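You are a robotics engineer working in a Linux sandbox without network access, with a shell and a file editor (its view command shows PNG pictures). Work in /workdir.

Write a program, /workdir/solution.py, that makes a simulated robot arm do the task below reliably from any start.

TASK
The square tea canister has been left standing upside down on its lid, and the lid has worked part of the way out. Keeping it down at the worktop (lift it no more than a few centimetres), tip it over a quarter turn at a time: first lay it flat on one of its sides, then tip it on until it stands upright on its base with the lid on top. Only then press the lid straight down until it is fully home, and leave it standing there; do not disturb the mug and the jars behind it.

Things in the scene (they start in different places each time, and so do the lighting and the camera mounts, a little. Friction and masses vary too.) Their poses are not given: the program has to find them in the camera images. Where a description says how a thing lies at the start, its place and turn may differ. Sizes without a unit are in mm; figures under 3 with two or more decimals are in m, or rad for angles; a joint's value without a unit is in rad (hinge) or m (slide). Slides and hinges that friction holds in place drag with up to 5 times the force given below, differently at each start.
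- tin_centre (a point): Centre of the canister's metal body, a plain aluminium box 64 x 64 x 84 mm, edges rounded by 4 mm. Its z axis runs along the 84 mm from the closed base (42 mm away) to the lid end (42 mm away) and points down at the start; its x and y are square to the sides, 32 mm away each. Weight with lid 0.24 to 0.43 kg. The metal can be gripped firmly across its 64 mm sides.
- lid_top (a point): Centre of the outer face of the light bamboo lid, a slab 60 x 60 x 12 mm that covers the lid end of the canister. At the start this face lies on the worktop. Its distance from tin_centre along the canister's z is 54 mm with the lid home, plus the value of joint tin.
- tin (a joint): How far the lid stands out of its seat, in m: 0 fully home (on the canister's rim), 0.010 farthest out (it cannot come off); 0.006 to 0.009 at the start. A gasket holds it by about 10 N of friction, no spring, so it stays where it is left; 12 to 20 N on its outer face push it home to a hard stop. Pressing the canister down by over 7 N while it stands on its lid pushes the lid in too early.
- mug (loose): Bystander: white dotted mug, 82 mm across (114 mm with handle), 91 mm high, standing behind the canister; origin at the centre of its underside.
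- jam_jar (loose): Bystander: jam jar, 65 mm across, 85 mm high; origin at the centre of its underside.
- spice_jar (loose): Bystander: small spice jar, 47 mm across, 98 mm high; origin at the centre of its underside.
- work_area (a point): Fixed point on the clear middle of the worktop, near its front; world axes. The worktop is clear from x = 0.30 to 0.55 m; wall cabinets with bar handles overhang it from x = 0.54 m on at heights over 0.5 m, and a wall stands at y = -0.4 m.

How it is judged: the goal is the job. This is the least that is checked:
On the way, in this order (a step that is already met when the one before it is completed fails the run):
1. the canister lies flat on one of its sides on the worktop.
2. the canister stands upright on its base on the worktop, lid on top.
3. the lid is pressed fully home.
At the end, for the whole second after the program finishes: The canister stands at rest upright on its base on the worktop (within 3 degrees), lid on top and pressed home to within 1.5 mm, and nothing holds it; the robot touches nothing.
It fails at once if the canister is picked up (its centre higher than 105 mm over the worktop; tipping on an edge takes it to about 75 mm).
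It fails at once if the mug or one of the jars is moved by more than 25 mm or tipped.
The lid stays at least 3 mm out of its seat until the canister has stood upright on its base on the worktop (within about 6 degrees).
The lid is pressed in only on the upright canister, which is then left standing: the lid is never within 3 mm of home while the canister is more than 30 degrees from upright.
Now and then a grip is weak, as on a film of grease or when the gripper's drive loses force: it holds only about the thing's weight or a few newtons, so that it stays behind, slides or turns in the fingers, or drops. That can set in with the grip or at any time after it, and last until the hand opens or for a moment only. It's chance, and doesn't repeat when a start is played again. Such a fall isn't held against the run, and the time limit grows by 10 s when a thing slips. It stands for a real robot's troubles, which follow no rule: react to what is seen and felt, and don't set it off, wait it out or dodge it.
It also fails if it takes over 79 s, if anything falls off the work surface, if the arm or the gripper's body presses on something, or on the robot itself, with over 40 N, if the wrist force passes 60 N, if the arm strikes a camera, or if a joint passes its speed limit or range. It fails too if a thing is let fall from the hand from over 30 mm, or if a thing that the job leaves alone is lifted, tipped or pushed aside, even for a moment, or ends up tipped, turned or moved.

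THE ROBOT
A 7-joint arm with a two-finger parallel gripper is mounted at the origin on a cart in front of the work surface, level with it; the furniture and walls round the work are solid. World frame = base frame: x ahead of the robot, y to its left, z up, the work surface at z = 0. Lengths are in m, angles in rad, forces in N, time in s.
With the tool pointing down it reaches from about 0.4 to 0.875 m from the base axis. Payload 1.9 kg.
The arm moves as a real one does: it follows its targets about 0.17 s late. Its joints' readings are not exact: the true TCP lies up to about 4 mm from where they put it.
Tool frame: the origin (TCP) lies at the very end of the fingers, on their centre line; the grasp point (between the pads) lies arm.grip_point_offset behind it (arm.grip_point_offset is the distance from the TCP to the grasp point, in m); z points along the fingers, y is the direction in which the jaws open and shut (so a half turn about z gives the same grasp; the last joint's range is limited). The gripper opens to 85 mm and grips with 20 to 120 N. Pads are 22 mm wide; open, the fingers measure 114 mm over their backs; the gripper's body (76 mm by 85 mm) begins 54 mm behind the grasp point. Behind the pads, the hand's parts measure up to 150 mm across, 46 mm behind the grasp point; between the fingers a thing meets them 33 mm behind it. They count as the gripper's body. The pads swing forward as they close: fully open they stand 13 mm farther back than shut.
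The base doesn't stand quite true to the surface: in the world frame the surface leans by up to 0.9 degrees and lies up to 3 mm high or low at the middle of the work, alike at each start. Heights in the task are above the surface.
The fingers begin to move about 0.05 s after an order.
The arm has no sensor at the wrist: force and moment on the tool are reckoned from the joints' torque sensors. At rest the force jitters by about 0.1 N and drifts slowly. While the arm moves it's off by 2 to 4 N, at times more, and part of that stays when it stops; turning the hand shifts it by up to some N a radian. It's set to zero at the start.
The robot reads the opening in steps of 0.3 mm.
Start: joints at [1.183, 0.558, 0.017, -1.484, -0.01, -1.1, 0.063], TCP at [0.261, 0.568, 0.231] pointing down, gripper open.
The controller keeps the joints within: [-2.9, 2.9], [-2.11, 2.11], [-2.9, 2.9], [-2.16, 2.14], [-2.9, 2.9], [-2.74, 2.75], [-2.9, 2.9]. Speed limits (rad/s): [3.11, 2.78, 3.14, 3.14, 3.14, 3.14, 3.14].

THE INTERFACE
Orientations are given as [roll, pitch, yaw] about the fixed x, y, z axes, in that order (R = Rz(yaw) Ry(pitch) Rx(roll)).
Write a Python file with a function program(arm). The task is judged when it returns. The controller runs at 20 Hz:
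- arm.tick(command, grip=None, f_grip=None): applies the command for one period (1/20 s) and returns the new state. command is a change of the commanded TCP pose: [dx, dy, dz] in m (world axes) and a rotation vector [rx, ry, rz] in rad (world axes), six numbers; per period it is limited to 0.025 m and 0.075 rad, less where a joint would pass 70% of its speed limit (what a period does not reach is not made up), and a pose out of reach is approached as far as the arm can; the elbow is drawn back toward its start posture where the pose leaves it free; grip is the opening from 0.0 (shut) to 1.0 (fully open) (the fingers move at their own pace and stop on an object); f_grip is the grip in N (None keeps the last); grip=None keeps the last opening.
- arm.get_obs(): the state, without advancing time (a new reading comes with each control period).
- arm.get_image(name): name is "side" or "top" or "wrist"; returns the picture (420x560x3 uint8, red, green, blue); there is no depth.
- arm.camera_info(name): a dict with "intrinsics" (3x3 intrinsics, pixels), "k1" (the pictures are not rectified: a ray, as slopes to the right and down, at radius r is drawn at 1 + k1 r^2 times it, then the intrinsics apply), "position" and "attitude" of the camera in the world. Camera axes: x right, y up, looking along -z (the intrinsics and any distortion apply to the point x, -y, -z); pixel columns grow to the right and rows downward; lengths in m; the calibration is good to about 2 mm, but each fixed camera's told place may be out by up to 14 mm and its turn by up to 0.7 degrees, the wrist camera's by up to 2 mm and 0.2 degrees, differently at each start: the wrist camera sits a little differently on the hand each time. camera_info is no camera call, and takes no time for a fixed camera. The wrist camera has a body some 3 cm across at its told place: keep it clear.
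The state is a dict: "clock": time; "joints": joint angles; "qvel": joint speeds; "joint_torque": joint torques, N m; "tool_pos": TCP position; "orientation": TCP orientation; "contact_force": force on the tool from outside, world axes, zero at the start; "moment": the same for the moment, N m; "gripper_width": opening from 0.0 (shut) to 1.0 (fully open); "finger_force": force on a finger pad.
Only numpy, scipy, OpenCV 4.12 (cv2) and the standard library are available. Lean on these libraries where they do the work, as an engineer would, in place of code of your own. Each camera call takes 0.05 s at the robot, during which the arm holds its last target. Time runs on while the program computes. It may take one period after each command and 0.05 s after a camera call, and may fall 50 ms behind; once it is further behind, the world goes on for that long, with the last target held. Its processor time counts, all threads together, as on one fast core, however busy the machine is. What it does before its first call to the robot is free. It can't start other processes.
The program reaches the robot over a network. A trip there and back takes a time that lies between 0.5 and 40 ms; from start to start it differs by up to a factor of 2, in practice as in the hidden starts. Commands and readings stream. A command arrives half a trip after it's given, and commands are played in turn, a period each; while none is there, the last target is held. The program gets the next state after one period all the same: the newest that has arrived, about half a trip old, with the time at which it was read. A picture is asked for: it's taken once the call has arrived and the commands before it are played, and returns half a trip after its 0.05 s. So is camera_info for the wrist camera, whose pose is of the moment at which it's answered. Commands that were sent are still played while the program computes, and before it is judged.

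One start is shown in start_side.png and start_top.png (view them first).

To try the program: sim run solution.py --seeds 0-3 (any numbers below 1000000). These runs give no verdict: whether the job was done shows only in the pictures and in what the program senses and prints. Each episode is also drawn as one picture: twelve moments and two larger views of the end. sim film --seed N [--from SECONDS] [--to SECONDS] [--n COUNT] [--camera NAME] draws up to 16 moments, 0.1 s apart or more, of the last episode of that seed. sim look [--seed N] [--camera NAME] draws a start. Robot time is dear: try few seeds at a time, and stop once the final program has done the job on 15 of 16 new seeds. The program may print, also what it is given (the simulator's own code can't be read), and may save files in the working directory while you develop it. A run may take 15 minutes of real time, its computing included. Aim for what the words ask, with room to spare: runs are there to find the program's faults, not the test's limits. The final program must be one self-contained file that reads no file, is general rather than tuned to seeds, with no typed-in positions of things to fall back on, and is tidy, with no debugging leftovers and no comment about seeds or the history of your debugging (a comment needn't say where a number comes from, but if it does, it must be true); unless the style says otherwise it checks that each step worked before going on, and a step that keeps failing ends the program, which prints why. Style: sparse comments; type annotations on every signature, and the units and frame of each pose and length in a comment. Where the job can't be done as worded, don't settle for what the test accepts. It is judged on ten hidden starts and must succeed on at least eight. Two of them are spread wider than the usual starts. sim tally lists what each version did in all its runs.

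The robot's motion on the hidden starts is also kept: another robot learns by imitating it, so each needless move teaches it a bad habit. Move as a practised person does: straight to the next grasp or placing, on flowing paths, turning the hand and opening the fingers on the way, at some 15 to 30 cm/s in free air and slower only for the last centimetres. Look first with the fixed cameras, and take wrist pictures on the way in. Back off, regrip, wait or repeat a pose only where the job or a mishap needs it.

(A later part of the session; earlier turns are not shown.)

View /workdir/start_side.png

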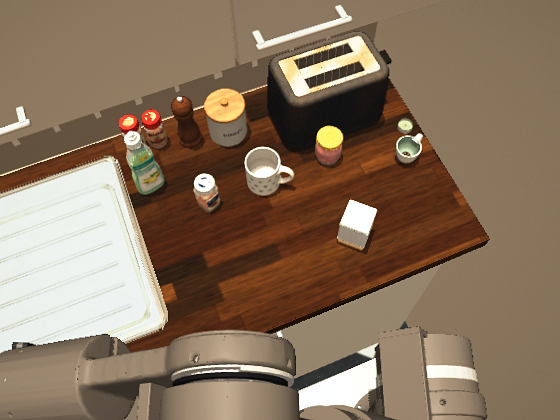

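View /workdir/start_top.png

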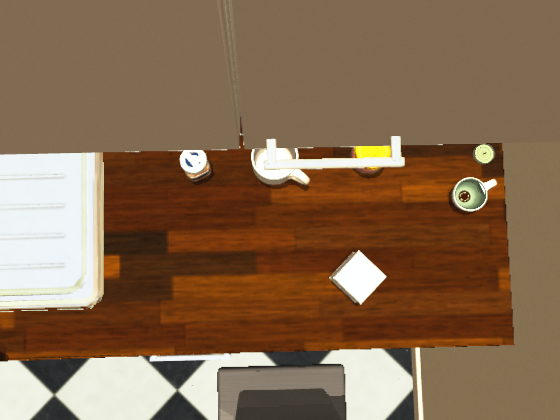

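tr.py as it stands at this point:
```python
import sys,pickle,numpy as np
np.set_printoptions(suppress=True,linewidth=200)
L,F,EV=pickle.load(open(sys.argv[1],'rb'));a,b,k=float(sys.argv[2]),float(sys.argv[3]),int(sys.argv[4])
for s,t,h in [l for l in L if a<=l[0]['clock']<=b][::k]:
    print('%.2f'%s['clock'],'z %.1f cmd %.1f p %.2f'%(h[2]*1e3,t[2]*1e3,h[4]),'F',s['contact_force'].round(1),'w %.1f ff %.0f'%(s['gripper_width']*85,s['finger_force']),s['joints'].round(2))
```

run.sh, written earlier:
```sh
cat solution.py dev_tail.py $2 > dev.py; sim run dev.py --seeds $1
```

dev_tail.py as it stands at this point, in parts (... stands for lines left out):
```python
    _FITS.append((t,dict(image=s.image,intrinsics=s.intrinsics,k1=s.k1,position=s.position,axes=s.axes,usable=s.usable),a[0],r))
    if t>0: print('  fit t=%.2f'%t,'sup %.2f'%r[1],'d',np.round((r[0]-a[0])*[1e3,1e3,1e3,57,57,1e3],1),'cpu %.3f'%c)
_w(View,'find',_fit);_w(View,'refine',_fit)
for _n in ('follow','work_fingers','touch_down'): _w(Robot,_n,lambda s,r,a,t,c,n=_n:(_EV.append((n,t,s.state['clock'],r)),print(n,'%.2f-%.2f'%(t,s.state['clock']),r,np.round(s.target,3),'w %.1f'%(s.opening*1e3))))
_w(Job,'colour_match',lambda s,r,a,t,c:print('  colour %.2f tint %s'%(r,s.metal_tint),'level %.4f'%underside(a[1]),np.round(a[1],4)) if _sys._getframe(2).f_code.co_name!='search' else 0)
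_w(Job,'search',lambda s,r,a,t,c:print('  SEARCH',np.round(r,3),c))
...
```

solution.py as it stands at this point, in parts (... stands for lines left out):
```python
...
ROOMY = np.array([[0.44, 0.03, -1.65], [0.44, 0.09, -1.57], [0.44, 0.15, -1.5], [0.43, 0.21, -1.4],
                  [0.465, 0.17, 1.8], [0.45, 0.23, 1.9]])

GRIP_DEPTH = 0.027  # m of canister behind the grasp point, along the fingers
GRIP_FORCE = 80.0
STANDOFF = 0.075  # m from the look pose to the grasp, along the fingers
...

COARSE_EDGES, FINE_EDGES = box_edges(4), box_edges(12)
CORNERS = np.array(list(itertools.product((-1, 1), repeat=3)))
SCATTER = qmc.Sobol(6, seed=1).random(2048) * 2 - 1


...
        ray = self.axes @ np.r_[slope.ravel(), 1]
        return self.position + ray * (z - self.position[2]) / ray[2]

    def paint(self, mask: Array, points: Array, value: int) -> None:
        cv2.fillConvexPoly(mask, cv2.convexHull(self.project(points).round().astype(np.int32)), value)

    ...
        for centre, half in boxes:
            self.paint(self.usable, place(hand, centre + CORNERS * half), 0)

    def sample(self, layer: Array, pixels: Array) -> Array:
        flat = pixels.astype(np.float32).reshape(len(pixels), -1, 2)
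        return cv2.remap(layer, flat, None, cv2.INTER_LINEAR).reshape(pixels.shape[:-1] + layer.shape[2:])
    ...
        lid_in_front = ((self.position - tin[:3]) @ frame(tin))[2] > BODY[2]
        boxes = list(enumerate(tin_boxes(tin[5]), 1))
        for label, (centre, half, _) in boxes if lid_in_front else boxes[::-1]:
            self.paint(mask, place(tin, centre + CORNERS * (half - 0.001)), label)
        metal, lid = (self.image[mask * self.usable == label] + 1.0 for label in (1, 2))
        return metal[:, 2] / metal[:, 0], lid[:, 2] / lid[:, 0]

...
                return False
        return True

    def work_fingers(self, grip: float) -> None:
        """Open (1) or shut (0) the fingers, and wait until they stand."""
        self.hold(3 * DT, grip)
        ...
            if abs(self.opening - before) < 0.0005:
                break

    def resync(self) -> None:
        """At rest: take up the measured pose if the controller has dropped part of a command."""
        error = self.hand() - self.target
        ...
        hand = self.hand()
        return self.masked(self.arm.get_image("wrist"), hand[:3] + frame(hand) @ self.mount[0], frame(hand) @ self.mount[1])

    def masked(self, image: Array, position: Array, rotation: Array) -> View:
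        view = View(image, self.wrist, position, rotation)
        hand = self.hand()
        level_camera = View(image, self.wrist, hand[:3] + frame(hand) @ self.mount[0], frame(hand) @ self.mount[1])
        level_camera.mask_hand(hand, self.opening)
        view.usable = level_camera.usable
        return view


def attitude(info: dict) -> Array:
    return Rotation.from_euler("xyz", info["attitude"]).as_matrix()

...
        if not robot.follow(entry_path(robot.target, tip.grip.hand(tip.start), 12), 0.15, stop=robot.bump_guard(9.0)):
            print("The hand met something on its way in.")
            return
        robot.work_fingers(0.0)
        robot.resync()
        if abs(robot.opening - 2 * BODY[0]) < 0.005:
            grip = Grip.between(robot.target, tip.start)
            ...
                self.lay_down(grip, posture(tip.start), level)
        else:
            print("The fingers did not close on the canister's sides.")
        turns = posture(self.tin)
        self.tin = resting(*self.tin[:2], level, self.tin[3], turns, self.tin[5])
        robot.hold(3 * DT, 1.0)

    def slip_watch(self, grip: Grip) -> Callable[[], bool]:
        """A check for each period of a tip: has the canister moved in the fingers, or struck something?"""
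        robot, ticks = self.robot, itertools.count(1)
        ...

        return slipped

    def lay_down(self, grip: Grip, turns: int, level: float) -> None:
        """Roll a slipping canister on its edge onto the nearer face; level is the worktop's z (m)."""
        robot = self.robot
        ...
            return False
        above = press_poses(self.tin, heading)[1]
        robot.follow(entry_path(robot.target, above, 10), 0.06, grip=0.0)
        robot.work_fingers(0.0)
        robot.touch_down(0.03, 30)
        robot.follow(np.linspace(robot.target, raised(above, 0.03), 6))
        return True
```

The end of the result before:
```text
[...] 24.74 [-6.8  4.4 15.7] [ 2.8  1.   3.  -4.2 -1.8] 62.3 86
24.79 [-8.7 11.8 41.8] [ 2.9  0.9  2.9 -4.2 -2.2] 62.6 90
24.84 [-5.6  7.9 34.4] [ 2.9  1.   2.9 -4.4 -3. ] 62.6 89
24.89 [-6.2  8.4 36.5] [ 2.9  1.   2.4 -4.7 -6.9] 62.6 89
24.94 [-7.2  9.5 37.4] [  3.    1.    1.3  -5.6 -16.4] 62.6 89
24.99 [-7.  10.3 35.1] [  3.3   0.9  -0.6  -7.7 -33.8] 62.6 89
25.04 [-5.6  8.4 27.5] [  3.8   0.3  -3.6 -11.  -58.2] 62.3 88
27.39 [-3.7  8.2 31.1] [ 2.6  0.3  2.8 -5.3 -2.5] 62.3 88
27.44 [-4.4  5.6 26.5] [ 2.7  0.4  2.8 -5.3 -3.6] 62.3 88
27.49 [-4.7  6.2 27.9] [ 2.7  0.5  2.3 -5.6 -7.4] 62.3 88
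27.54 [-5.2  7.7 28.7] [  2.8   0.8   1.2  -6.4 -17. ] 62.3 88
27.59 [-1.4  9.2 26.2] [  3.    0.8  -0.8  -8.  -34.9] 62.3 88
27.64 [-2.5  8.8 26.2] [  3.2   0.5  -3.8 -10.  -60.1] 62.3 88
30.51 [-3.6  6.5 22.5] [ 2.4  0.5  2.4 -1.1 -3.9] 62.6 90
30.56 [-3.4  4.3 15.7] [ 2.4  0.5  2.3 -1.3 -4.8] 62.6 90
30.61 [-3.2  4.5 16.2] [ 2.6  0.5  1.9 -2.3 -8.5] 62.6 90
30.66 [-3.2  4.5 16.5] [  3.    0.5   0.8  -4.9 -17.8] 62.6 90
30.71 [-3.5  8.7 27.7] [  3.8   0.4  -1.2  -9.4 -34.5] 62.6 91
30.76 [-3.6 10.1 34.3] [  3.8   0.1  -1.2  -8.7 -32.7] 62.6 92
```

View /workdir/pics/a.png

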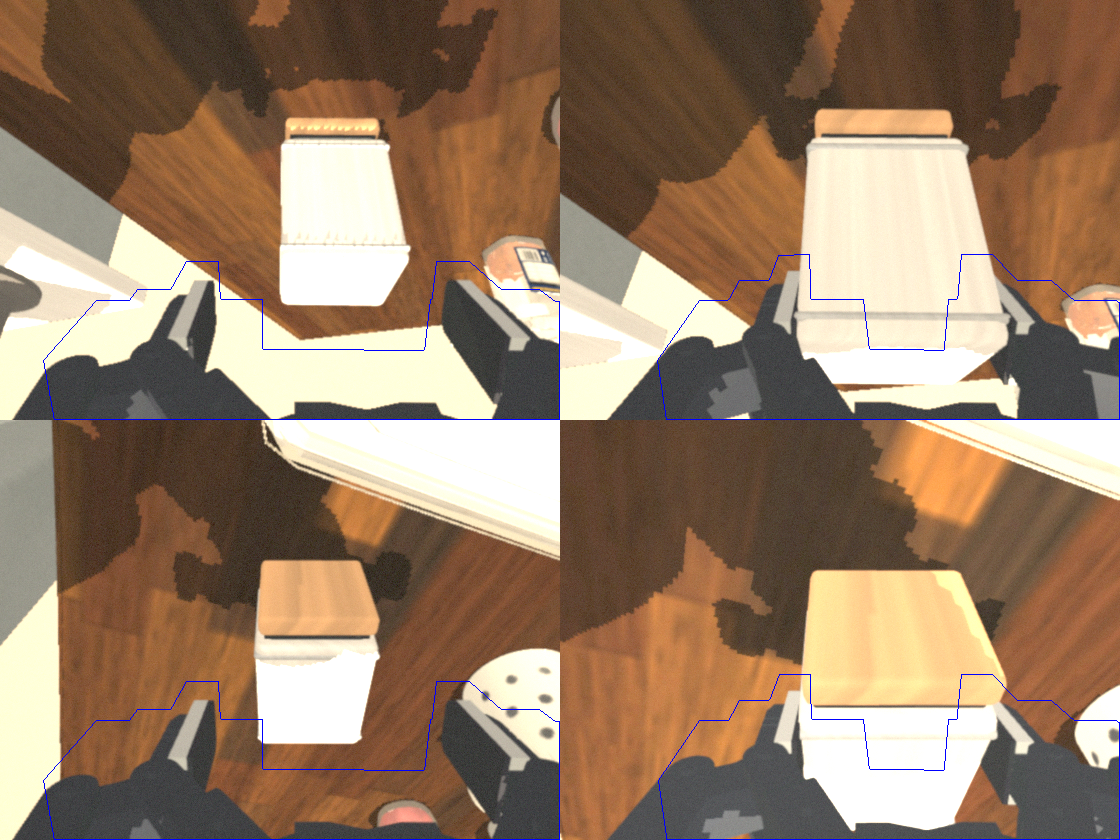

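```bash
cd /workdir; python3 - <<'E'
s=open('solution.py').read()
a=s.index('    def paint(');b=s.index('    def sample(')
s=s[:a]+'''    def mask_fingers(self, opening: float) -> None:
        """Leave out the wrist picture's pixels of the gripper, whose pads stand the opening (m) apart."""
        shut = 1 - opening / 0.085
        for finger, travel in zip(FINGER_OUTLINES, ([108, -25], [-108, -25])):
            cv2.fillPoly(self.usable, [np.int32(finger + shut * np.array(travel))], 0)
        self.usable[392:] = 0

'''+s[b:]
s=s.replace('''            self.paint(mask, place(tin, centre + CORNERS * (half - 0.001)), label)
''','''            pixels = self.project(place(tin, centre + CORNERS * (half - 0.001)))
            cv2.fillConvexPoly(mask, cv2.convexHull(np.int32(pixels.round())), label)
''')
s=s.replace('''SCATTER = qmc''','''FINGER_OUTLINES = np.array([[(-150, 450), (25, 345), (120, 320), (186, 272), (224, 272), (226, 345), (290, 440)],
                            [(700, 450), (600, 340), (520, 300), (474, 272), (434, 272), (434, 340), (430, 440)]])  # pixels
SCATTER = qmc''')
a=s.index('    def masked(');b=s.index('def attitude')
s=s[:a]+'''    def masked(self, image: Array, position: Array, rotation: Array) -> View:
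        view = View(image, self.wrist, position, rotation)
        view.mask_fingers(self.opening)
        return view


'''+s[b:]
s=s.replace("GRIP_DEPTH = 0.027","GRIP_DEPTH = 0.028")
a=s.index('    def work_fingers(');b=s.index('    def resync(')
s=s[:a]+'''    def grasp(self) -> None:
        """Shut the fingers while rising, so that the pads' forward swing does not wedge the thing down."""
        start = self.target
        self.hold(DT, 0.0)
        for share in (0.1, 0.3, 0.55, 0.8, 0.95, 1.0):
            self.step(raised(start, share * TIP_LIFT))

'''+s[b:]
a=s.index('        robot.work_fingers(0.0)\n        robot.resync()');b=s.index('        turns = posture(self.tin)\n        self.tin = resting')
s=s[:a]+'''        grip = Grip.between(robot.hand(), tip.start)
        grip = tip.grip
        robot.grasp()
        seen = self.seen_in_hand(grip, 2.0)
        if seen is not None:
            grip = seen
            tip.start = grip.tin(robot.target, self.tin[5])
        if seen is not None and robot.follow(grip.hand(tip.tins(24)), 0.2, 0.9, stop=self.slip_watch(grip)):
            robot.touch_down(LANDING_LIFT + 0.008, 4.0)
            self.tin = grip.tin(robot.hand(), self.tin[5])
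        else:
            print("The canister is not held as it should be.")
            self.lay_down(grip, posture(tip.start), level)
'''.replace("        grip = Grip.between(robot.hand(), tip.start)\n","")+s[b:]
a=s.index('    def slip_watch(');b=s.index('    def lay_down(')
s=s[:a]+'''    def seen_in_hand(self, grip: Grip, leeway: float) -> Grip | None:
        """The hold as a wrist picture shows it, or None if it is off by more than leeway times a slip."""
        robot = self.robot
        hand = robot.hand()
        expected = grip.tin(hand, self.tin[5])
        tin, support = robot.in_hand_view().refine(expected, expected, HELD_SIGMA)
        moved = max(abs(tin[4] - expected[4]) / 0.08, np.linalg.norm(tin[:3] - expected[:3]) / 0.006)
        held = abs(robot.opening - 2 * BODY[0]) < 0.006 and support > 0.35 and moved < leeway
        return Grip.between(hand, tin) if held else None

    def slip_watch(self, grip: Grip) -> Callable[[], bool]:
        """A check for each period of a tip: has the canister moved in the fingers, or struck something?"""
        ticks, bumped = itertools.count(1), self.robot.bump_guard(15.0)
        return lambda: bumped() or (next(ticks) % 8 == 0 and self.seen_in_hand(grip, 1.0) is None)

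'''+s[b:]
s=s.replace("        robot.work_fingers(0.0)\n","")
s=s.replace("robot.touch_down(0.03, 30)","robot.hold(0.2)\n        robot.touch_down(0.035, 30)")
open('solution.py','w').write(s)
E
sed -i "s/'work_fingers'/'grasp'/" dev_tail.py; sh run.sh 0 > o.txt; cat o.txt; f=$(grep -o 'd/r_.*pkl' o.txt); python3 show.py $f; python3 tr.py $f 3.5 4.6 1; python3 tr.py $f 9 30 1 | cut -c1-75
```

View /workdir/pics/a.png

```text
seed 0: stopped at 19.83 s: the force at the wrist passed 60 N (19.83 s, 0.12 s of it while the program computed)
  peaks (forces smoothed over 0.04 s; joint_speed as a share of its limit): {'wrist_N': 60.09, 'joint_speed': 0.54}
  printed:
    d/r_18303506.pkl
    follow 0.00-2.61 True [ 0.499  0.094  0.148  1.153 -0.5  ] w 85.1
      fit t=2.61 sup 0.99 d [  2.8 -11.    1.8  -1.2  -0.   -0. ] cpu 0.062
      colour 0.91 tint 0.8299319727891157 level 0.0018 [ 0.4831  0.0407  0.0633  1.1311 -0.      0.0075]
    follow 2.61-3.64 True [ 0.487  0.05   0.084  1.131 -0.5  ] w 85.1
    grasp 3.64-3.99 None [ 0.487  0.05   0.092  1.131 -0.5  ] w 62.8
      fit t=3.99 sup 1.00 d [ 0.6 -1.1 -2.  -0.3 -0.7  0. ] cpu 0.024
      fit t=4.45 sup 1.00 d [-0.1 -0.  -0.  -0.4  0.1  0. ] cpu 0.024
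      fit t=4.91 sup 1.00 d [-0.2  0.1  0.1 -0.5  0.1  0. ] cpu 0.024
      fit t=5.38 sup 1.00 d [-0.2 -0.1  0.1 -0.5 -0.2  0. ] cpu 0.020
      fit t=5.84 sup 1.00 d [-0.1 -0.1  0.1 -0.3 -0.2  0. ] cpu 0.020
      fit t=6.31 sup 0.73 d [ 0.  -0.4  0.4 -0.5 -0.1  0. ] cpu 0.024
      fit t=6.77 sup 0.67 d [-0.  -0.1 -0.  -0.4 -0.4  0. ] cpu 0.024
    follow 3.99-6.97 True [0.456 0.208 0.049 1.9   1.083] w 62.8
    touch_down 6.97-7.97 False [0.456 0.208 0.037 1.9   1.083] w 62.8
    follow 8.12-10.03 True [ 0.428  0.296  0.115  1.9   -0.58 ] w 85.1
      fit t=10.03 sup 0.96 d [ 1.  -4.5 -1.6 -0.8 -0.   0.4] cpu 0.092
      colour 0.96 tint 0.8299319727891157 level 0.0002 [0.4511 0.2258 0.0322 1.8859 1.5708 0.0079]
    follow 10.03-11.06 True [ 0.442  0.253  0.051  1.886 -0.58 ] w 85.1
    grasp 11.06-11.41 None [ 0.442  0.253  0.059  1.886 -0.58 ] w 62.3
      fit t=11.41 sup 0.98 d [ 0.8 -1.2 -3.  -0.3 -1.1 -0. ] cpu 0.024
      fit t=11.87 sup 0.98 d [-0.  -0.2 -0.1 -0.3 -0.1  0. ] cpu 0.020
      fit t=12.32 sup 0.98 d [ 0.  -0.1 -0.2 -0.2 -0.1  0. ] cpu 0.028
      fit t=12.79 sup 0.98 d [ 0.1 -0.  -0.3 -0.2 -0.1  0. ] cpu 0.024
      fit t=13.26 sup 0.98 d [ 0.2  0.2 -0.5 -0.1 -0.3  0. ] cpu 0.024
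      fit t=13.72 sup 0.69 d [ 0.1  0.6 -0.8  0.1 -0.9  0. ] cpu 0.020
    follow 11.41-13.99 True [0.457 0.209 0.076 1.9   1.01 ] w 62.3
    touch_down 13.99-15.04 True [0.457 0.209 0.065 1.9   1.01 ] w 62.3
    follow 15.19-16.74 True [0.449 0.228 0.157 1.2   0.15 ] w 85.1
      fit t=16.74 sup 0.91 d [-1.  -2.9 -3.1 -0.  -0.  -0.4] cpu 0.111
      colour 0.84 tint 0.8299319727891157 level -0.0028 [0.449  0.228  0.0392 1.8994 3.1416 0.0075]
    follow 16.74-17.73 True [0.449 0.228 0.128 1.2   0.   ] w 0.0
    touch_down 17.93-19.77 True [0.449 0.228 0.107 1.2   0.   ] w 0.0
seed 0 drawn, picture: /workdir/pics/film_36_0.png
1 run
3.54 z 96.2 cmd 84.3 p -0.50 F [-1.1  1.1 -2.1] w 85.1 ff 0 [ 0.5   0.79 -0.19 -1.76 -0.26 -0.99 -0.6 ]
3.59 z 92.0 cmd 83.7 p -0.50 F [-0.7  1.  -2.4] w 85.1 ff 0 [ 0.5   0.79 -0.19 -1.76 -0.26 -0.97 -0.6 ]
3.64 z 88.8 cmd 83.6 p -0.50 F [-0.5 -0.8 -3.3] w 85.1 ff 0 [ 0.5   0.8  -0.19 -1.77 -0.26 -0.97 -0.6 ]
3.69 z 86.8 cmd 83.6 p -0.50 F [-1.   0.2 -2.5] w 85.1 ff 0 [ 0.5   0.8  -0.19 -1.77 -0.26 -0.96 -0.6 ]
3.74 z 85.7 cmd 84.4 p -0.50 F [-0.9  0.4 -2.7] w 80.6 ff 0 [ 0.5   0.8  -0.19 -1.77 -0.26 -0.96 -0.6 ]
3.79 z 85.2 cmd 86.0 p -0.50 F [-0.7  0.1 -2.4] w 74.1 ff 0 [ 0.5   0.8  -0.19 -1.77 -0.26 -0.96 -0.6 ]
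3.84 z 85.1 cmd 88.0 p -0.50 F [-1.8  0.5 -1.5] w 67.0 ff 0 [ 0.5   0.8  -0.19 -1.77 -0.26 -0.95 -0.6 ]
3.89 z 85.2 cmd 90.0 p -0.50 F [-0.9  0.6  0.2] w 62.8 ff 91 [ 0.5   0.8  -0.19 -1.77 -0.26 -0.95 -0.6 ]
3.94 z 85.2 cmd 91.2 p -0.50 F [-1.6  1.8  3.2] w 62.8 ff 91 [ 0.5   0.8  -0.19 -1.77 -0.26 -0.95 -0.6 ]
3.99 z 85.4 cmd 91.6 p -0.50 F [-1.4  0.1 -5.1] w 62.8 ff 90 [ 0.5   0.8  -0.19 -1.77 -0.26 -0.95 -0.6 ]
4.10 z 88.3 cmd 91.6 p -0.50 F [-1.1  0.5 -6.1] w 62.8 ff 90 [ 0.5   0.79 -0.19 -1.77 -0.26 -0.96 -0.6 ]
4.15 z 89.7 cmd 91.7 p -0.50 F [-0.6  0.8 -5.9] w 62.8 ff 90 [ 0.5   0.79 -0.19 -1.77 -0.26 -0.96 -0.6 ]
4.20 z 90.7 cmd 91.9 p -0.50 F [-0.8  0.8 -6.1] w 62.8 ff 90 [ 0.5   0.79 -0.19 -1.77 -0.26 -0.96 -0.6 ]
4.25 z 91.5 cmd 92.2 p -0.50 F [ 0.1  0.1 -6.2] w 62.8 ff 90 [ 0.5   0.79 -0.19 -1.77 -0.26 -0.96 -0.6 ]
4.30 z 92.2 cmd 92.8 p -0.50 F [ 1.2  0.4 -7.3] w 62.8 ff 90 [ 0.5   0.79 -0.19 -1.77 -0.26 -0.96 -0.6 ]
4.35 z 93.0 cmd 93.6 p -0.49 F [-0.9 -0.9 -7.7] w 62.8 ff 90 [ 0.5   0.78 -0.19 -1.78 -0.26 -0.96 -0.61]
4.40 z 93.3 cmd 94.7 p -0.49 F [-0.6 -1.2 -7.8] w 62.8 ff 90 [ 0.5   0.78 -0.19 -1.79 -0.26 -0.95 -0.61]
4.45 z 94.1 cmd 95.9 p -0.48 F [ 0.6 -2.8 -6.6] w 62.8 ff 90 [ 0.5   0.77 -0.19 -1.8  -0.26 -0.94 -0.62]
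4.56 z 96.6 cmd 97.2 p -0.44 F [-0.9 -0.2 -6.2] w 62.8 ff 90 [ 0.52  0.74 -0.18 -1.83 -0.26 -0.9  -0.63]
9.03 z 83.8 cmd 93.0 p 0.51 F [-4.2 -2.6 -0.1] w 85.1 ff 0 [-0.06  0.64  0.
9.07 z 87.0 cmd 95.6 p 0.45 F [-3.4 -2.4  0.4] w 85.1 ff 0 [ 0.01  0.62  0.
9.12 z 90.0 cmd 98.1 p 0.39 F [-3.  -1.   0.8] w 85.1 ff 0 [ 0.08  0.6   0.
9.18 z 92.9 cmd 100.5 p 0.34 F [-2.3 -0.6  1.3] w 85.1 ff 0 [ 0.15  0.59  0
9.22 z 95.2 cmd 102.8 p 0.29 F [-3.6 -1.3  1.2] w 85.1 ff 0 [ 0.22  0.58  0
9.28 z 96.9 cmd 105.0 p 0.23 F [-2.3 -0.4  1.7] w 85.1 ff 0 [ 0.3   0.57  0
9.32 z 98.4 cmd 107.1 p 0.18 F [-2.7 -0.5 -0.4] w 85.1 ff 0 [ 0.37  0.57  0
9.38 z 101.1 cmd 109.1 p 0.13 F [-3.3 -1.3 -1. ] w 85.1 ff 0 [ 0.45  0.57  
9.43 z 104.7 cmd 111.0 p 0.07 F [-4.3 -1.8 -0.8] w 85.1 ff 0 [ 0.53  0.57 -
9.47 z 107.8 cmd 112.7 p 0.02 F [-1.6 -2.5 -1.1] w 85.1 ff 0 [ 0.6   0.58 -
9.53 z 110.2 cmd 114.2 p -0.03 F [-2.5 -1.6 -1. ] w 85.1 ff 0 [ 0.67  0.59 
9.57 z 112.0 cmd 115.5 p -0.08 F [-4.1 -1.  -0.3] w 85.1 ff 0 [ 0.74  0.61 
9.62 z 113.5 cmd 116.5 p -0.14 F [-2.3 -1.1 -1.2] w 85.1 ff 0 [ 0.81  0.63 
9.68 z 114.7 cmd 117.1 p -0.19 F [-3.1 -3.1 -0.6] w 85.1 ff 0 [ 0.87  0.65 
9.72 z 115.9 cmd 117.3 p -0.25 F [-2.  -2.4 -1.6] w 85.1 ff 0 [ 0.93  0.67 
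9.78 z 116.8 cmd 117.0 p -0.31 F [-3.1 -2.5 -1.6] w 85.1 ff 0 [ 0.98  0.7  
9.82 z 117.4 cmd 116.4 p -0.36 F [-2.4 -1.5 -1. ] w 85.1 ff 0 [ 1.03  0.73 
9.88 z 117.4 cmd 115.6 p -0.41 F [-3.2 -1.9 -1.3] w 85.1 ff 0 [ 1.07  0.75 
9.93 z 116.9 cmd 115.1 p -0.46 F [-2.9 -1.9 -0.3] w 85.1 ff 0 [ 1.1   0.78 
9.97 z 116.1 cmd 114.9 p -0.49 F [-3.9 -2.6 -1.7] w 85.1 ff 0 [ 1.13  0.8  
10.03 z 115.1 cmd 114.8 p -0.52 F [-4.5 -0.9 -3.4] w 85.1 ff 0 [ 1.14  0.82
10.16 z 114.9 cmd 114.7 p -0.56 F [-2.4 -0.4 -1.8] w 85.1 ff 0 [ 1.16  0.84
10.21 z 115.6 cmd 114.2 p -0.57 F [-3.2 -1.2 -2.9] w 85.1 ff 0 [ 1.16  0.84
10.26 z 116.3 cmd 112.9 p -0.57 F [-3.1 -1.7 -2.8] w 85.1 ff 0 [ 1.16  0.84
10.31 z 116.7 cmd 110.5 p -0.57 F [-3.  -1.9 -2.8] w 85.1 ff 0 [ 1.16  0.84
10.36 z 117.0 cmd 107.1 p -0.57 F [-3.4 -1.7 -2. ] w 85.1 ff 0 [ 1.16  0.84
10.41 z 116.8 cmd 102.7 p -0.58 F [-3.7 -0.6 -2.2] w 85.1 ff 0 [ 1.16  0.84
10.46 z 115.5 cmd 97.6 p -0.58 F [-3.8 -0.2 -2.4] w 85.1 ff 0 [ 1.16  0.84 
10.51 z 113.0 cmd 92.1 p -0.57 F [-4.1  1.  -0.9] w 85.1 ff 0 [ 1.16  0.85 
10.56 z 109.0 cmd 86.5 p -0.58 F [-3.3  0.5 -0.7] w 85.1 ff 0 [ 1.15  0.85 
10.61 z 103.7 cmd 80.6 p -0.58 F [-2.3 -0.2 -0.7] w 85.1 ff 0 [ 1.15  0.86 
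10.66 z 97.6 cmd 74.6 p -0.58 F [-2.1 -1.3 -1.4] w 85.1 ff 0 [ 1.14  0.87 -
10.71 z 91.4 cmd 68.7 p -0.58 F [-3.7 -0.3 -0.3] w 85.1 ff 0 [ 1.13  0.87 -
10.76 z 85.1 cmd 63.3 p -0.58 F [-4.7 -0.2 -0.9] w 85.1 ff 0 [ 1.13  0.88 -
10.81 z 79.0 cmd 58.6 p -0.58 F [-3.5 -0.3 -0.9] w 85.1 ff 0 [ 1.12  0.89 -
10.86 z 73.3 cmd 55.0 p -0.58 F [-3.7  0.5 -1. ] w 85.1 ff 0 [ 1.12  0.9  -
10.91 z 67.8 cmd 52.6 p -0.58 F [-2.6  0.1 -2.3] w 85.1 ff 0 [ 1.11  0.91 -
10.96 z 63.0 cmd 51.3 p -0.58 F [-2.6  0.1 -3. ] w 85.1 ff 0 [ 1.11  0.91 -
11.01 z 59.1 cmd 50.8 p -0.58 F [-2.6 -0.7 -3.1] w 85.1 ff 0 [ 1.1   0.92 -
11.06 z 55.9 cmd 50.7 p -0.58 F [-3.  -0.9 -1.9] w 85.1 ff 0 [ 1.1   0.92 -
11.11 z 53.9 cmd 50.7 p -0.58 F [-4.  -1.3 -2.9] w 85.1 ff 0 [ 1.1   0.93 -
11.16 z 52.7 cmd 51.5 p -0.58 F [-4.2 -0.9 -3. ] w 80.6 ff 0 [ 1.1   0.93 -
11.21 z 52.2 cmd 53.1 p -0.58 F [-4.1 -0.9 -2.6] w 74.1 ff 0 [ 1.09  0.93 -
11.26 z 52.0 cmd 55.1 p -0.58 F [-4.6 -1.1 -2.6] w 67.0 ff 0 [ 1.09  0.93 -
11.31 z 52.4 cmd 57.1 p -0.58 F [-7.8  0.6  7. ] w 62.3 ff 86 [ 1.09  0.93 
11.36 z 52.5 cmd 58.3 p -0.58 F [-4.1 -0.4 -4.7] w 62.3 ff 87 [ 1.09  0.93 
11.41 z 52.7 cmd 58.7 p -0.58 F [-4.6 -1.1 -6.4] w 62.3 ff 88 [ 1.09  0.93 
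11.52 z 55.2 cmd 58.7 p -0.58 F [-3.5 -0.7 -6.8] w 62.3 ff 87 [ 1.09  0.92 
11.57 z 56.7 cmd 58.9 p -0.58 F [-3.3 -0.4 -6.9] w 62.3 ff 88 [ 1.09  0.92 
11.62 z 57.7 cmd 59.5 p -0.58 F [-3.5 -0.2 -6.2] w 62.3 ff 87 [ 1.09  0.91 
11.67 z 58.4 cmd 60.7 p -0.58 F [-3.4 -0.3 -6.6] w 62.3 ff 87 [ 1.09  0.91 
11.72 z 59.0 cmd 62.6 p -0.57 F [-2.2 -0.  -6.7] w 62.3 ff 87 [ 1.09  0.91 
11.77 z 59.9 cmd 65.5 p -0.57 F [-3.6 -0.9 -6.6] w 62.3 ff 87 [ 1.08  0.9  
11.82 z 60.9 cmd 69.0 p -0.55 F [-3.1  0.  -7.5] w 62.3 ff 87 [ 1.07  0.89 
11.87 z 62.3 cmd 72.1 p -0.53 F [-3.3  0.1 -8.5] w 62.3 ff 87 [ 1.06  0.88 
11.97 z 68.3 cmd 74.8 p -0.46 F [-3.5 -1.3 -7.1] w 62.3 ff 88 [ 1.01  0.83 
12.03 z 71.9 cmd 77.2 p -0.44 F [-3.6 -2.1 -6.4] w 62.3 ff 88 [ 1.    0.81 
12.07 z 74.2 cmd 79.5 p -0.41 F [-2.9  0.  -5.9] w 62.3 ff 88 [ 0.97  0.79 
12.12 z 75.6 cmd 81.6 p -0.37 F [-2.7 -0.1 -6.2] w 62.3 ff 88 [ 0.95  0.77 
12.18 z 77.0 cmd 83.7 p -0.34 F [-3.8  0.1 -7.6] w 62.3 ff 88 [ 0.92  0.75 
12.22 z 78.8 cmd 85.5 p -0.29 F [-3.4  0.7 -5.9] w 62.3 ff 88 [ 0.88  0.73 
12.28 z 81.0 cmd 87.3 p -0.25 F [-5.3  1.7 -5.3] w 62.3 ff 88 [ 0.84  0.7  
12.32 z 83.3 cmd 88.9 p -0.21 F [-4.3  1.9 -4.8] w 62.3 ff 88 [ 0.8   0.68 
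12.44 z 88.4 cmd 90.3 p -0.11 F [-3.1  0.9 -5.4] w 62.3 ff 88 [ 0.69  0.63 
12.49 z 90.4 cmd 91.6 p -0.08 F [-1.6  0.6 -3.7] w 62.3 ff 88 [ 0.66  0.62 
12.54 z 91.4 cmd 92.7 p -0.05 F [-2.8  0.8 -4.2] w 62.3 ff 88 [ 0.62  0.61 
12.59 z 91.7 cmd 93.7 p -0.02 F [-3.   1.8 -4.3] w 62.3 ff 88 [ 0.58  0.6  
12.64 z 92.1 cmd 94.5 p 0.02 F [-3.7  1.4 -4.2] w 62.3 ff 88 [ 0.53  0.59  
12.69 z 92.9 cmd 95.2 p 0.06 F [-3.7  1.4 -4.1] w 62.3 ff 88 [ 0.48  0.58  
12.74 z 93.9 cmd 95.7 p 0.10 F [-3.5  1.7 -3.4] w 62.3 ff 88 [ 0.42  0.57  
12.79 z 95.0 cmd 96.0 p 0.14 F [-2.9  1.6 -4.2] w 62.3 ff 88 [ 0.37  0.56  
12.91 z 96.6 cmd 96.2 p 0.24 F [-4.1 -0.4 -2.6] w 62.3 ff 88 [ 0.24  0.55  
12.96 z 97.0 cmd 96.2 p 0.26 F [-3.3 -0.6 -2.7] w 62.3 ff 88 [ 0.2   0.55  
13.01 z 98.0 cmd 96.0 p 0.29 F [-2.8  0.5 -2.6] w 62.3 ff 88 [ 0.16  0.55  
13.06 z 99.3 cmd 95.7 p 0.33 F [-2.7  0.8 -2.1] w 62.3 ff 88 [ 0.12  0.56  
13.11 z 100.3 cmd 95.3 p 0.36 F [-3.4  1.4 -2.1] w 62.3 ff 88 [ 0.07  0.56 
13.16 z 100.3 cmd 94.6 p 0.40 F [-3.1  1.4 -1.9] w 62.3 ff 88 [ 0.03  0.57 
13.21 z 99.6 cmd 93.8 p 0.44 F [-2.9 -0.  -1.8] w 62.3 ff 88 [-0.02  0.58  
13.26 z 98.4 cmd 92.9 p 0.49 F [-3.7 -0.4 -2.2] w 62.3 ff 88 [-0.07  0.59  
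13.38 z 94.6 cmd 91.5 p 0.58 F [-3.9  0.6 -1.1] w 62.3 ff 88 [-0.16  0.63  
13.43 z 93.3 cmd 89.8 p 0.61 F [-4.4  1.2 -1.1] w 62.3 ff 88 [-0.19  0.64  
13.47 z 93.0 cmd 87.8 p 0.64 F [-4.6  0.9 -0.4] w 62.3 ff 88 [-0.21  0.66  
13.53 z 92.8 cmd 85.7 p 0.68 F [-4.5  1.8  0.6] w 62.3 ff 88 [-0.24  0.67  
13.57 z 92.0 cmd 83.4 p 0.71 F [-3.3 -0.5  0.3] w 62.3 ff 88 [-0.27  0.69  
13.62 z 90.4 cmd 81.2 p 0.75 F [-2.7 -1.8 -0.3] w 62.3 ff 88 [-0.3   0.72  
13.68 z 88.3 cmd 79.3 p 0.80 F [-3.5 -0.7  0.4] w 62.3 ff 88 [-0.32  0.74  
13.72 z 85.8 cmd 77.7 p 0.84 F [-2.  -0.1 -0.4] w 62.3 ff 88 [-0.35  0.77  
13.84 z 79.9 cmd 76.6 p 0.92 F [-3.4 -1.3  0.7] w 62.3 ff 88 [-0.4   0.83  
13.89 z 78.1 cmd 76.0 p 0.94 F [-3.9  0.4  0.8] w 62.3 ff 88 [-0.41  0.85  
13.94 z 77.7 cmd 75.7 p 0.96 F [-5.8 -0.8  0.4] w 62.3 ff 88 [-0.42  0.86  
13.99 z 77.8 cmd 75.7 p 0.98 F [-4.8 -0.3  1.3] w 62.3 ff 88 [-0.42  0.87  
14.04 z 77.6 cmd 75.1 p 0.99 F [-4.  -1.   0.1] w 62.3 ff 88 [-0.42  0.87  
14.09 z 77.6 cmd 74.5 p 1.00 F [-4.4 -1.6  0. ] w 62.3 ff 88 [-0.42  0.88  
14.14 z 77.7 cmd 73.9 p 1.00 F [-4.1 -1.1 -0.2] w 62.3 ff 88 [-0.42  0.88  
14.19 z 77.9 cmd 73.3 p 1.01 F [-3.9 -1.7  0.5] w 62.3 ff 88 [-0.42  0.89  
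14.24 z 77.8 cmd 72.7 p 1.01 F [-4.5 -1.4  0.7] w 62.3 ff 88 [-0.42  0.89  
14.29 z 77.1 cmd 72.1 p 1.01 F [-4.1 -1.3  0.3] w 62.3 ff 88 [-0.42  0.89  
14.34 z 76.0 cmd 71.5 p 1.01 F [-3.9 -1.8  0.2] w 62.3 ff 88 [-0.42  0.89  
14.39 z 75.0 cmd 70.9 p 1.01 F [-3.6 -1.9  0.6] w 62.3 ff 88 [-0.42  0.89  
14.44 z 74.1 cmd 70.3 p 1.01 F [-3.1 -2.2  0.6] w 62.3 ff 88 [-0.42  0.89  
14.49 z 73.3 cmd 69.7 p 1.01 F [-3.  -2.2  1. ] w 62.3 ff 88 [-0.41  0.89  
14.54 z 72.6 cmd 69.1 p 1.01 F [-3.7 -2.3  0.9] w 62.3 ff 88 [-0.41  0.9   
14.59 z 71.9 cmd 68.5 p 1.01 F [-3.4 -2.5  0.4] w 62.3 ff 88 [-0.41  0.9   
14.64 z 71.2 cmd 67.9 p 1.01 F [-3.1 -2.8  0.2] w 62.3 ff 88 [-0.41  0.9   
14.69 z 70.5 cmd 67.3 p 1.01 F [-2.9 -1.9 -0. ] w 62.3 ff 88 [-0.4   0.9   
14.74 z 69.8 cmd 66.7 p 1.01 F [-3.1 -2.1  0.2] w 62.3 ff 88 [-0.4   0.9   
14.79 z 69.2 cmd 66.1 p 1.01 F [-2.8 -2.   0.2] w 62.3 ff 88 [-0.4   0.9   
14.84 z 68.6 cmd 65.5 p 1.01 F [-3.  -2.1  0.6] w 62.3 ff 88 [-0.4   0.9   
14.89 z 67.9 cmd 64.9 p 1.01 F [-2.5 -2.3  0.8] w 62.3 ff 88 [-0.4   0.9   
14.94 z 67.3 cmd 64.3 p 1.01 F [-2.5 -2.1  0.5] w 62.3 ff 88 [-0.39  0.91  
14.99 z 67.1 cmd 63.7 p 1.01 F [-2.4 -2.8  6.9] w 62.3 ff 88 [-0.39  0.91  
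15.04 z 67.0 cmd 64.9 p 1.01 F [-2.  -4.1 12.8] w 62.3 ff 89 [-0.39  0.91  
15.09 z 67.0 cmd 64.9 p 1.02 F [-2.  -4.7 16.4] w 62.3 ff 89 [-0.39  0.91  
15.14 z 66.5 cmd 64.9 p 1.02 F [-4.1 -2.1  3.9] w 67.0 ff 0 [-0.39  0.91  0
15.19 z 65.9 cmd 64.9 p 1.01 F [-3.3 -2.   4.3] w 73.8 ff 0 [-0.39  0.91  0
15.24 z 65.7 cmd 65.0 p 1.01 F [-3.2 -2.1  4.3] w 80.4 ff 0 [-0.38  0.91  0
15.29 z 65.4 cmd 65.7 p 1.01 F [-2.8 -2.4  3.9] w 84.8 ff 0 [-0.38  0.91  0
15.34 z 65.4 cmd 67.4 p 1.01 F [-3.2 -2.2  3.9] w 85.1 ff 0 [-0.38  0.91  0
15.39 z 65.3 cmd 70.7 p 1.01 F [-3.2 -2.1  3.7] w 85.1 ff 0 [-0.38  0.91  0
15.44 z 65.3 cmd 76.3 p 1.01 F [-3.5 -1.7  2.6] w 85.1 ff 0 [-0.38  0.91  0
15.49 z 66.3 cmd 84.0 p 1.01 F [-4.4 -1.2  2.3] w 85.1 ff 0 [-0.38  0.9   0
15.54 z 69.1 cmd 92.8 p 1.00 F [-3.9 -1.9  0.5] w 85.1 ff 0 [-0.37  0.89  0
15.59 z 73.5 cmd 101.6 p 0.98 F [-2.5 -0.9  0.3] w 85.1 ff 0 [-0.37  0.87  
15.64 z 79.7 cmd 109.8 p 0.95 F [-0.9 -0.4 -1. ] w 85.1 ff 0 [-0.35  0.84  
15.69 z 87.9 cmd 116.9 p 0.90 F [-2.4 -0.7  1.4] w 85.1 ff 0 [-0.34  0.81  
15.74 z 96.3 cmd 122.7 p 0.85 F [-2.7 -1.8  1.4] w 85.1 ff 0 [-0.31  0.77  
15.79 z 104.9 cmd 127.8 p 0.80 F [-3.  -0.6  0.3] w 85.1 ff 0 [-0.28  0.72 
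15.84 z 113.1 cmd 132.1 p 0.75 F [-3.9 -1.5  2.1] w 85.1 ff 0 [-0.25  0.68 
15.89 z 120.5 cmd 136.0 p 0.70 F [-3.1 -0.2  1.1] w 85.1 ff 0 [-0.21  0.64 
15.94 z 126.8 cmd 139.5 p 0.66 F [-1.9 -0.   1.1] w 85.1 ff 0 [-0.17  0.61 
15.99 z 132.1 cmd 142.7 p 0.62 F [-3.6 -0.8  1.1] w 85.1 ff 0 [-0.13  0.57 
16.04 z 136.6 cmd 145.5 p 0.58 F [-2.  -1.9  0.9] w 85.1 ff 0 [-0.09  0.55 
16.09 z 140.5 cmd 148.0 p 0.54 F [-2.9  0.5  0.4] w 85.1 ff 0 [-0.05  0.52 
16.14 z 144.0 cmd 150.3 p 0.51 F [-2.6 -1.1  0.3] w 85.1 ff 0 [-0.01  0.5  
16.19 z 147.0 cmd 152.4 p 0.48 F [-0.9 -1.5  0.2] w 85.1 ff 0 [ 0.04  0.48 
16.24 z 149.8 cmd 154.2 p 0.44 F [-2.  -0.5  1.5] w 85.1 ff 0 [ 0.09  0.47 
16.29 z 152.3 cmd 155.8 p 0.42 F [-2.5 -0.7  0.1] w 85.1 ff 0 [ 0.14  0.45 
16.34 z 154.5 cmd 157.1 p 0.39 F [-2.5 -1.3  1.5] w 85.1 ff 0 [ 0.19  0.45 
16.39 z 156.2 cmd 158.2 p 0.36 F [-1.1 -0.8 -0.1] w 85.1 ff 0 [ 0.24  0.44 
16.44 z 156.9 cmd 158.9 p 0.33 F [0.6 0.3 0.4] w 85.1 ff 0 [ 0.29  0.44  0.
16.49 z 157.0 cmd 159.1 p 0.30 F [-0.7  0.1 -1.6] w 85.1 ff 0 [ 0.34  0.44 
16.54 z 158.4 cmd 158.9 p 0.27 F [-0.4  0.5  0.2] w 85.1 ff 0 [ 0.4   0.44 
16.59 z 160.5 cmd 158.0 p 0.25 F [-1.8  0.1  0.1] w 85.1 ff 0 [ 0.44  0.44 
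16.64 z 161.9 cmd 157.3 p 0.23 F [-2.   1.1 -0.2] w 85.1 ff 0 [ 0.49  0.44 
16.69 z 162.2 cmd 157.0 p 0.21 F [-2.1 -0.2 -0.3] w 85.1 ff 0 [ 0.52  0.45 
16.74 z 161.7 cmd 156.9 p 0.19 F [-1.2  0.5 -0. ] w 85.1 ff 0 [ 0.55  0.46 
16.88 z 159.8 cmd 156.8 p 0.17 F [ 0.2 -0.4  0.7] w 85.1 ff 0 [ 0.58  0.47 
16.93 z 159.6 cmd 156.6 p 0.16 F [ 0.4 -0.9  0.3] w 80.6 ff 0 [ 0.59  0.47 
16.98 z 159.4 cmd 155.9 p 0.16 F [-0.6 -0.9  0.1] w 74.1 ff 0 [ 0.59  0.47 
17.02 z 159.2 cmd 154.7 p 0.16 F [-0.5 -0.5  1. ] w 67.0 ff 0 [ 0.59  0.47 
17.07 z 158.8 cmd 153.0 p 0.16 F [-0.3  0.7  1.7] w 59.9 ff 0 [ 0.59  0.47 
17.12 z 158.1 cmd 150.7 p 0.15 F [-0.9  0.2  1.7] w 52.6 ff 0 [ 0.59  0.48 
17.18 z 157.1 cmd 148.1 p 0.14 F [-1.2  0.3  1. ] w 45.0 ff 0 [ 0.59  0.48 
17.23 z 155.8 cmd 145.3 p 0.13 F [-1.1 -0.2  1. ] w 37.2 ff 0 [ 0.6   0.49 
17.27 z 153.9 cmd 142.3 p 0.11 F [ 0.1 -0.7  0.9] w 29.3 ff 0 [ 0.62  0.5  
17.32 z 151.5 cmd 139.4 p 0.08 F [-0.9 -0.4  0.8] w 21.5 ff 0 [ 0.64  0.51 
17.38 z 148.4 cmd 136.5 p 0.05 F [-0.7 -0.7  0.9] w 13.6 ff 0 [ 0.66  0.53 
17.43 z 144.8 cmd 133.9 p 0.03 F [-0.9 -0.4  0.8] w 5.8 ff 0 [ 0.67  0.54 -
17.48 z 141.2 cmd 131.6 p 0.02 F [-1.6 -1.2 -0.4] w 0.3 ff 0 [ 0.68  0.55 -
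17.52 z 138.0 cmd 129.8 p 0.01 F [-1.6 -0.1 -1.2] w 0.0 ff 0 [ 0.68  0.56 -
17.57 z 135.8 cmd 128.6 p 0.00 F [-1.4  0.3 -1.8] w 0.0 ff 0 [ 0.68  0.57 -
17.62 z 134.3 cmd 128.0 p 0.00 F [-2.7  0.4 -1.9] w 0.0 ff 0 [ 0.68  0.57 -
17.68 z 133.4 cmd 127.7 p 0.00 F [-2.5  0.3 -1.4] w 0.0 ff 0 [ 0.68  0.57 -
17.73 z 132.7 cmd 127.7 p 0.00 F [-2.2  0.9 -1. ] w 0.0 ff 0 [ 0.68  0.57 -
17.77 z 132.1 cmd 127.7 p 0.00 F [-2.5  1.  -0.7] w 0.0 ff 0 [ 0.68  0.57 -
17.82 z 131.6 cmd 127.7 p 0.00 F [-2.4  1.2 -0.1] w 0.0 ff 0 [ 0.68  0.57 -
17.88 z 131.2 cmd 127.7 p 0.01 F [-2.1  1.  -1. ] w 0.0 ff 0 [ 0.68  0.57 -
17.93 z 131.0 cmd 127.7 p 0.01 F [-1.6  0.6 -0.7] w 0.0 ff 0 [ 0.68  0.57 -
17.98 z 130.9 cmd 127.1 p 0.01 F [-1.   0.7  0.2] w 0.0 ff 0 [ 0.68  0.57 -
18.02 z 130.4 cmd 126.5 p 0.01 F [-0.3  0.5  0.2] w 0.0 ff 0 [ 0.68  0.57 -
18.07 z 129.7 cmd 125.9 p 0.00 F [-0.1  1.5  0.4] w 0.0 ff 0 [ 0.67  0.57 -
18.12 z 129.1 cmd 125.3 p 0.00 F [0.1 1.5 0.3] w 0.0 ff 0 [ 0.67  0.57 -0.1
18.18 z 128.6 cmd 124.7 p 0.00 F [0.2 1.5 0. ] w 0.0 ff 0 [ 0.67  0.57 -0.1
18.23 z 127.9 cmd 124.1 p 0.00 F [-0.6  0.7 -0. ] w 0.0 ff 0 [ 0.67  0.57 -
18.27 z 127.2 cmd 123.5 p 0.00 F [-0.3  0.7 -0.1] w 0.0 ff 0 [ 0.67  0.58 -
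18.32 z 126.3 cmd 122.9 p 0.00 F [-0.1 -0.4  0.1] w 0.0 ff 0 [ 0.67  0.58 -
18.38 z 125.6 cmd 122.3 p 0.00 F [-0.4 -0.2  0.4] w 0.0 ff 0 [ 0.67  0.58 -
18.43 z 124.8 cmd 121.7 p 0.00 F [-0.5 -0.4  0.7] w 0.0 ff 0 [ 0.66  0.58 -
18.48 z 124.2 cmd 121.1 p 0.00 F [ 0.1 -0.3  1.1] w 0.0 ff 0 [ 0.66  0.58 -
18.52 z 123.5 cmd 120.5 p 0.00 F [-0.1 -0.4  1.7] w 0.0 ff 0 [ 0.66  0.58 -
18.57 z 122.9 cmd 119.9 p 0.00 F [ 0.  -0.2  1.8] w 0.0 ff 0 [ 0.66  0.58 -
18.62 z 122.3 cmd 119.3 p 0.00 F [-0.6  0.3  0.6] w 0.0 ff 0 [ 0.66  0.58 -
18.68 z 121.7 cmd 118.7 p 0.00 F [-0.4  0.4  0.8] w 0.0 ff 0 [ 0.66  0.58 -
18.73 z 121.1 cmd 118.1 p 0.00 F [-1.3  0.1  0.5] w 0.0 ff 0 [ 0.66  0.58 -
18.77 z 120.5 cmd 117.5 p 0.00 F [-0.9  0.5  0.3] w 0.0 ff 0 [ 0.66  0.58 -
18.82 z 119.9 cmd 116.9 p 0.00 F [-1.1  0.5  0.6] w 0.0 ff 0 [ 0.66  0.58 -
18.88 z 119.5 cmd 116.3 p 0.00 F [-2.6  0.1 12. ] w -0.0 ff 6 [ 0.66  0.58 
18.93 z 119.2 cmd 115.7 p 0.00 F [-2.6 -0.5 12.4] w -0.0 ff 6 [ 0.66  0.58 
18.98 z 118.7 cmd 115.1 p 0.00 F [-3.1 -0.8 12.1] w -0.0 ff 6 [ 0.65  0.58 
19.02 z 118.2 cmd 114.5 p 0.00 F [-2.6 -0.9 12.1] w -0.0 ff 6 [ 0.65  0.58 
19.07 z 117.6 cmd 113.9 p 0.00 F [-2.4 -1.2 12.1] w -0.0 ff 6 [ 0.65  0.59 
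19.12 z 117.0 cmd 113.3 p 0.00 F [-2.5 -0.5 12.5] w -0.0 ff 6 [ 0.65  0.59 
19.18 z 116.4 cmd 112.7 p 0.00 F [-2.9  0.2 12.1] w -0.0 ff 6 [ 0.65  0.59 
19.23 z 115.7 cmd 112.1 p 0.00 F [-2.5  0.3 12.3] w -0.0 ff 6 [ 0.65  0.59 
19.27 z 115.2 cmd 111.5 p 0.00 F [-2.6  0.3 12.1] w -0.0 ff 6 [ 0.65  0.59 
19.32 z 114.5 cmd 110.9 p 0.00 F [-3.3  0.  11.8] w -0.0 ff 6 [ 0.65  0.59 
19.38 z 113.9 cmd 110.3 p 0.00 F [-3.8 -0.4 11.1] w -0.0 ff 6 [ 0.65  0.59 
19.43 z 113.4 cmd 109.7 p 0.00 F [-3.4 -0.2 11.6] w -0.0 ff 6 [ 0.65  0.59 
19.48 z 112.7 cmd 109.1 p 0.00 F [-3.1 -0.  11.9] w -0.0 ff 6 [ 0.65  0.59 
19.52 z 112.2 cmd 108.5 p 0.00 F [-2.8 -0.  12. ] w -0.0 ff 6 [ 0.65  0.59 
19.57 z 111.6 cmd 107.9 p 0.00 F [-2.9  0.5 18.4] w 0.0 ff 9 [ 0.65  0.59 -
19.62 z 111.4 cmd 107.3 p 0.00 F [-5.9  1.4 36.5] w 0.0 ff 18 [ 0.64  0.59 
19.68 z 111.3 cmd 106.7 p 0.00 F [-7.5  1.  41.3] w 0.0 ff 20 [ 0.64  0.59 
19.73 z 111.3 cmd 106.1 p 0.00 F [-10.5  -0.5  47.4] w 0.0 ff 23 [ 0.64  0.
19.77 z 111.2 cmd 107.3 p 0.00 F [-13.   -0.9  56.2] w 0.0 ff 28 [ 0.64  0.
19.82 z 111.1 cmd 109.0 p 0.00 F [-14.8  -1.1  62.8] w 0.0 ff 31 [ 0.64  0.
```

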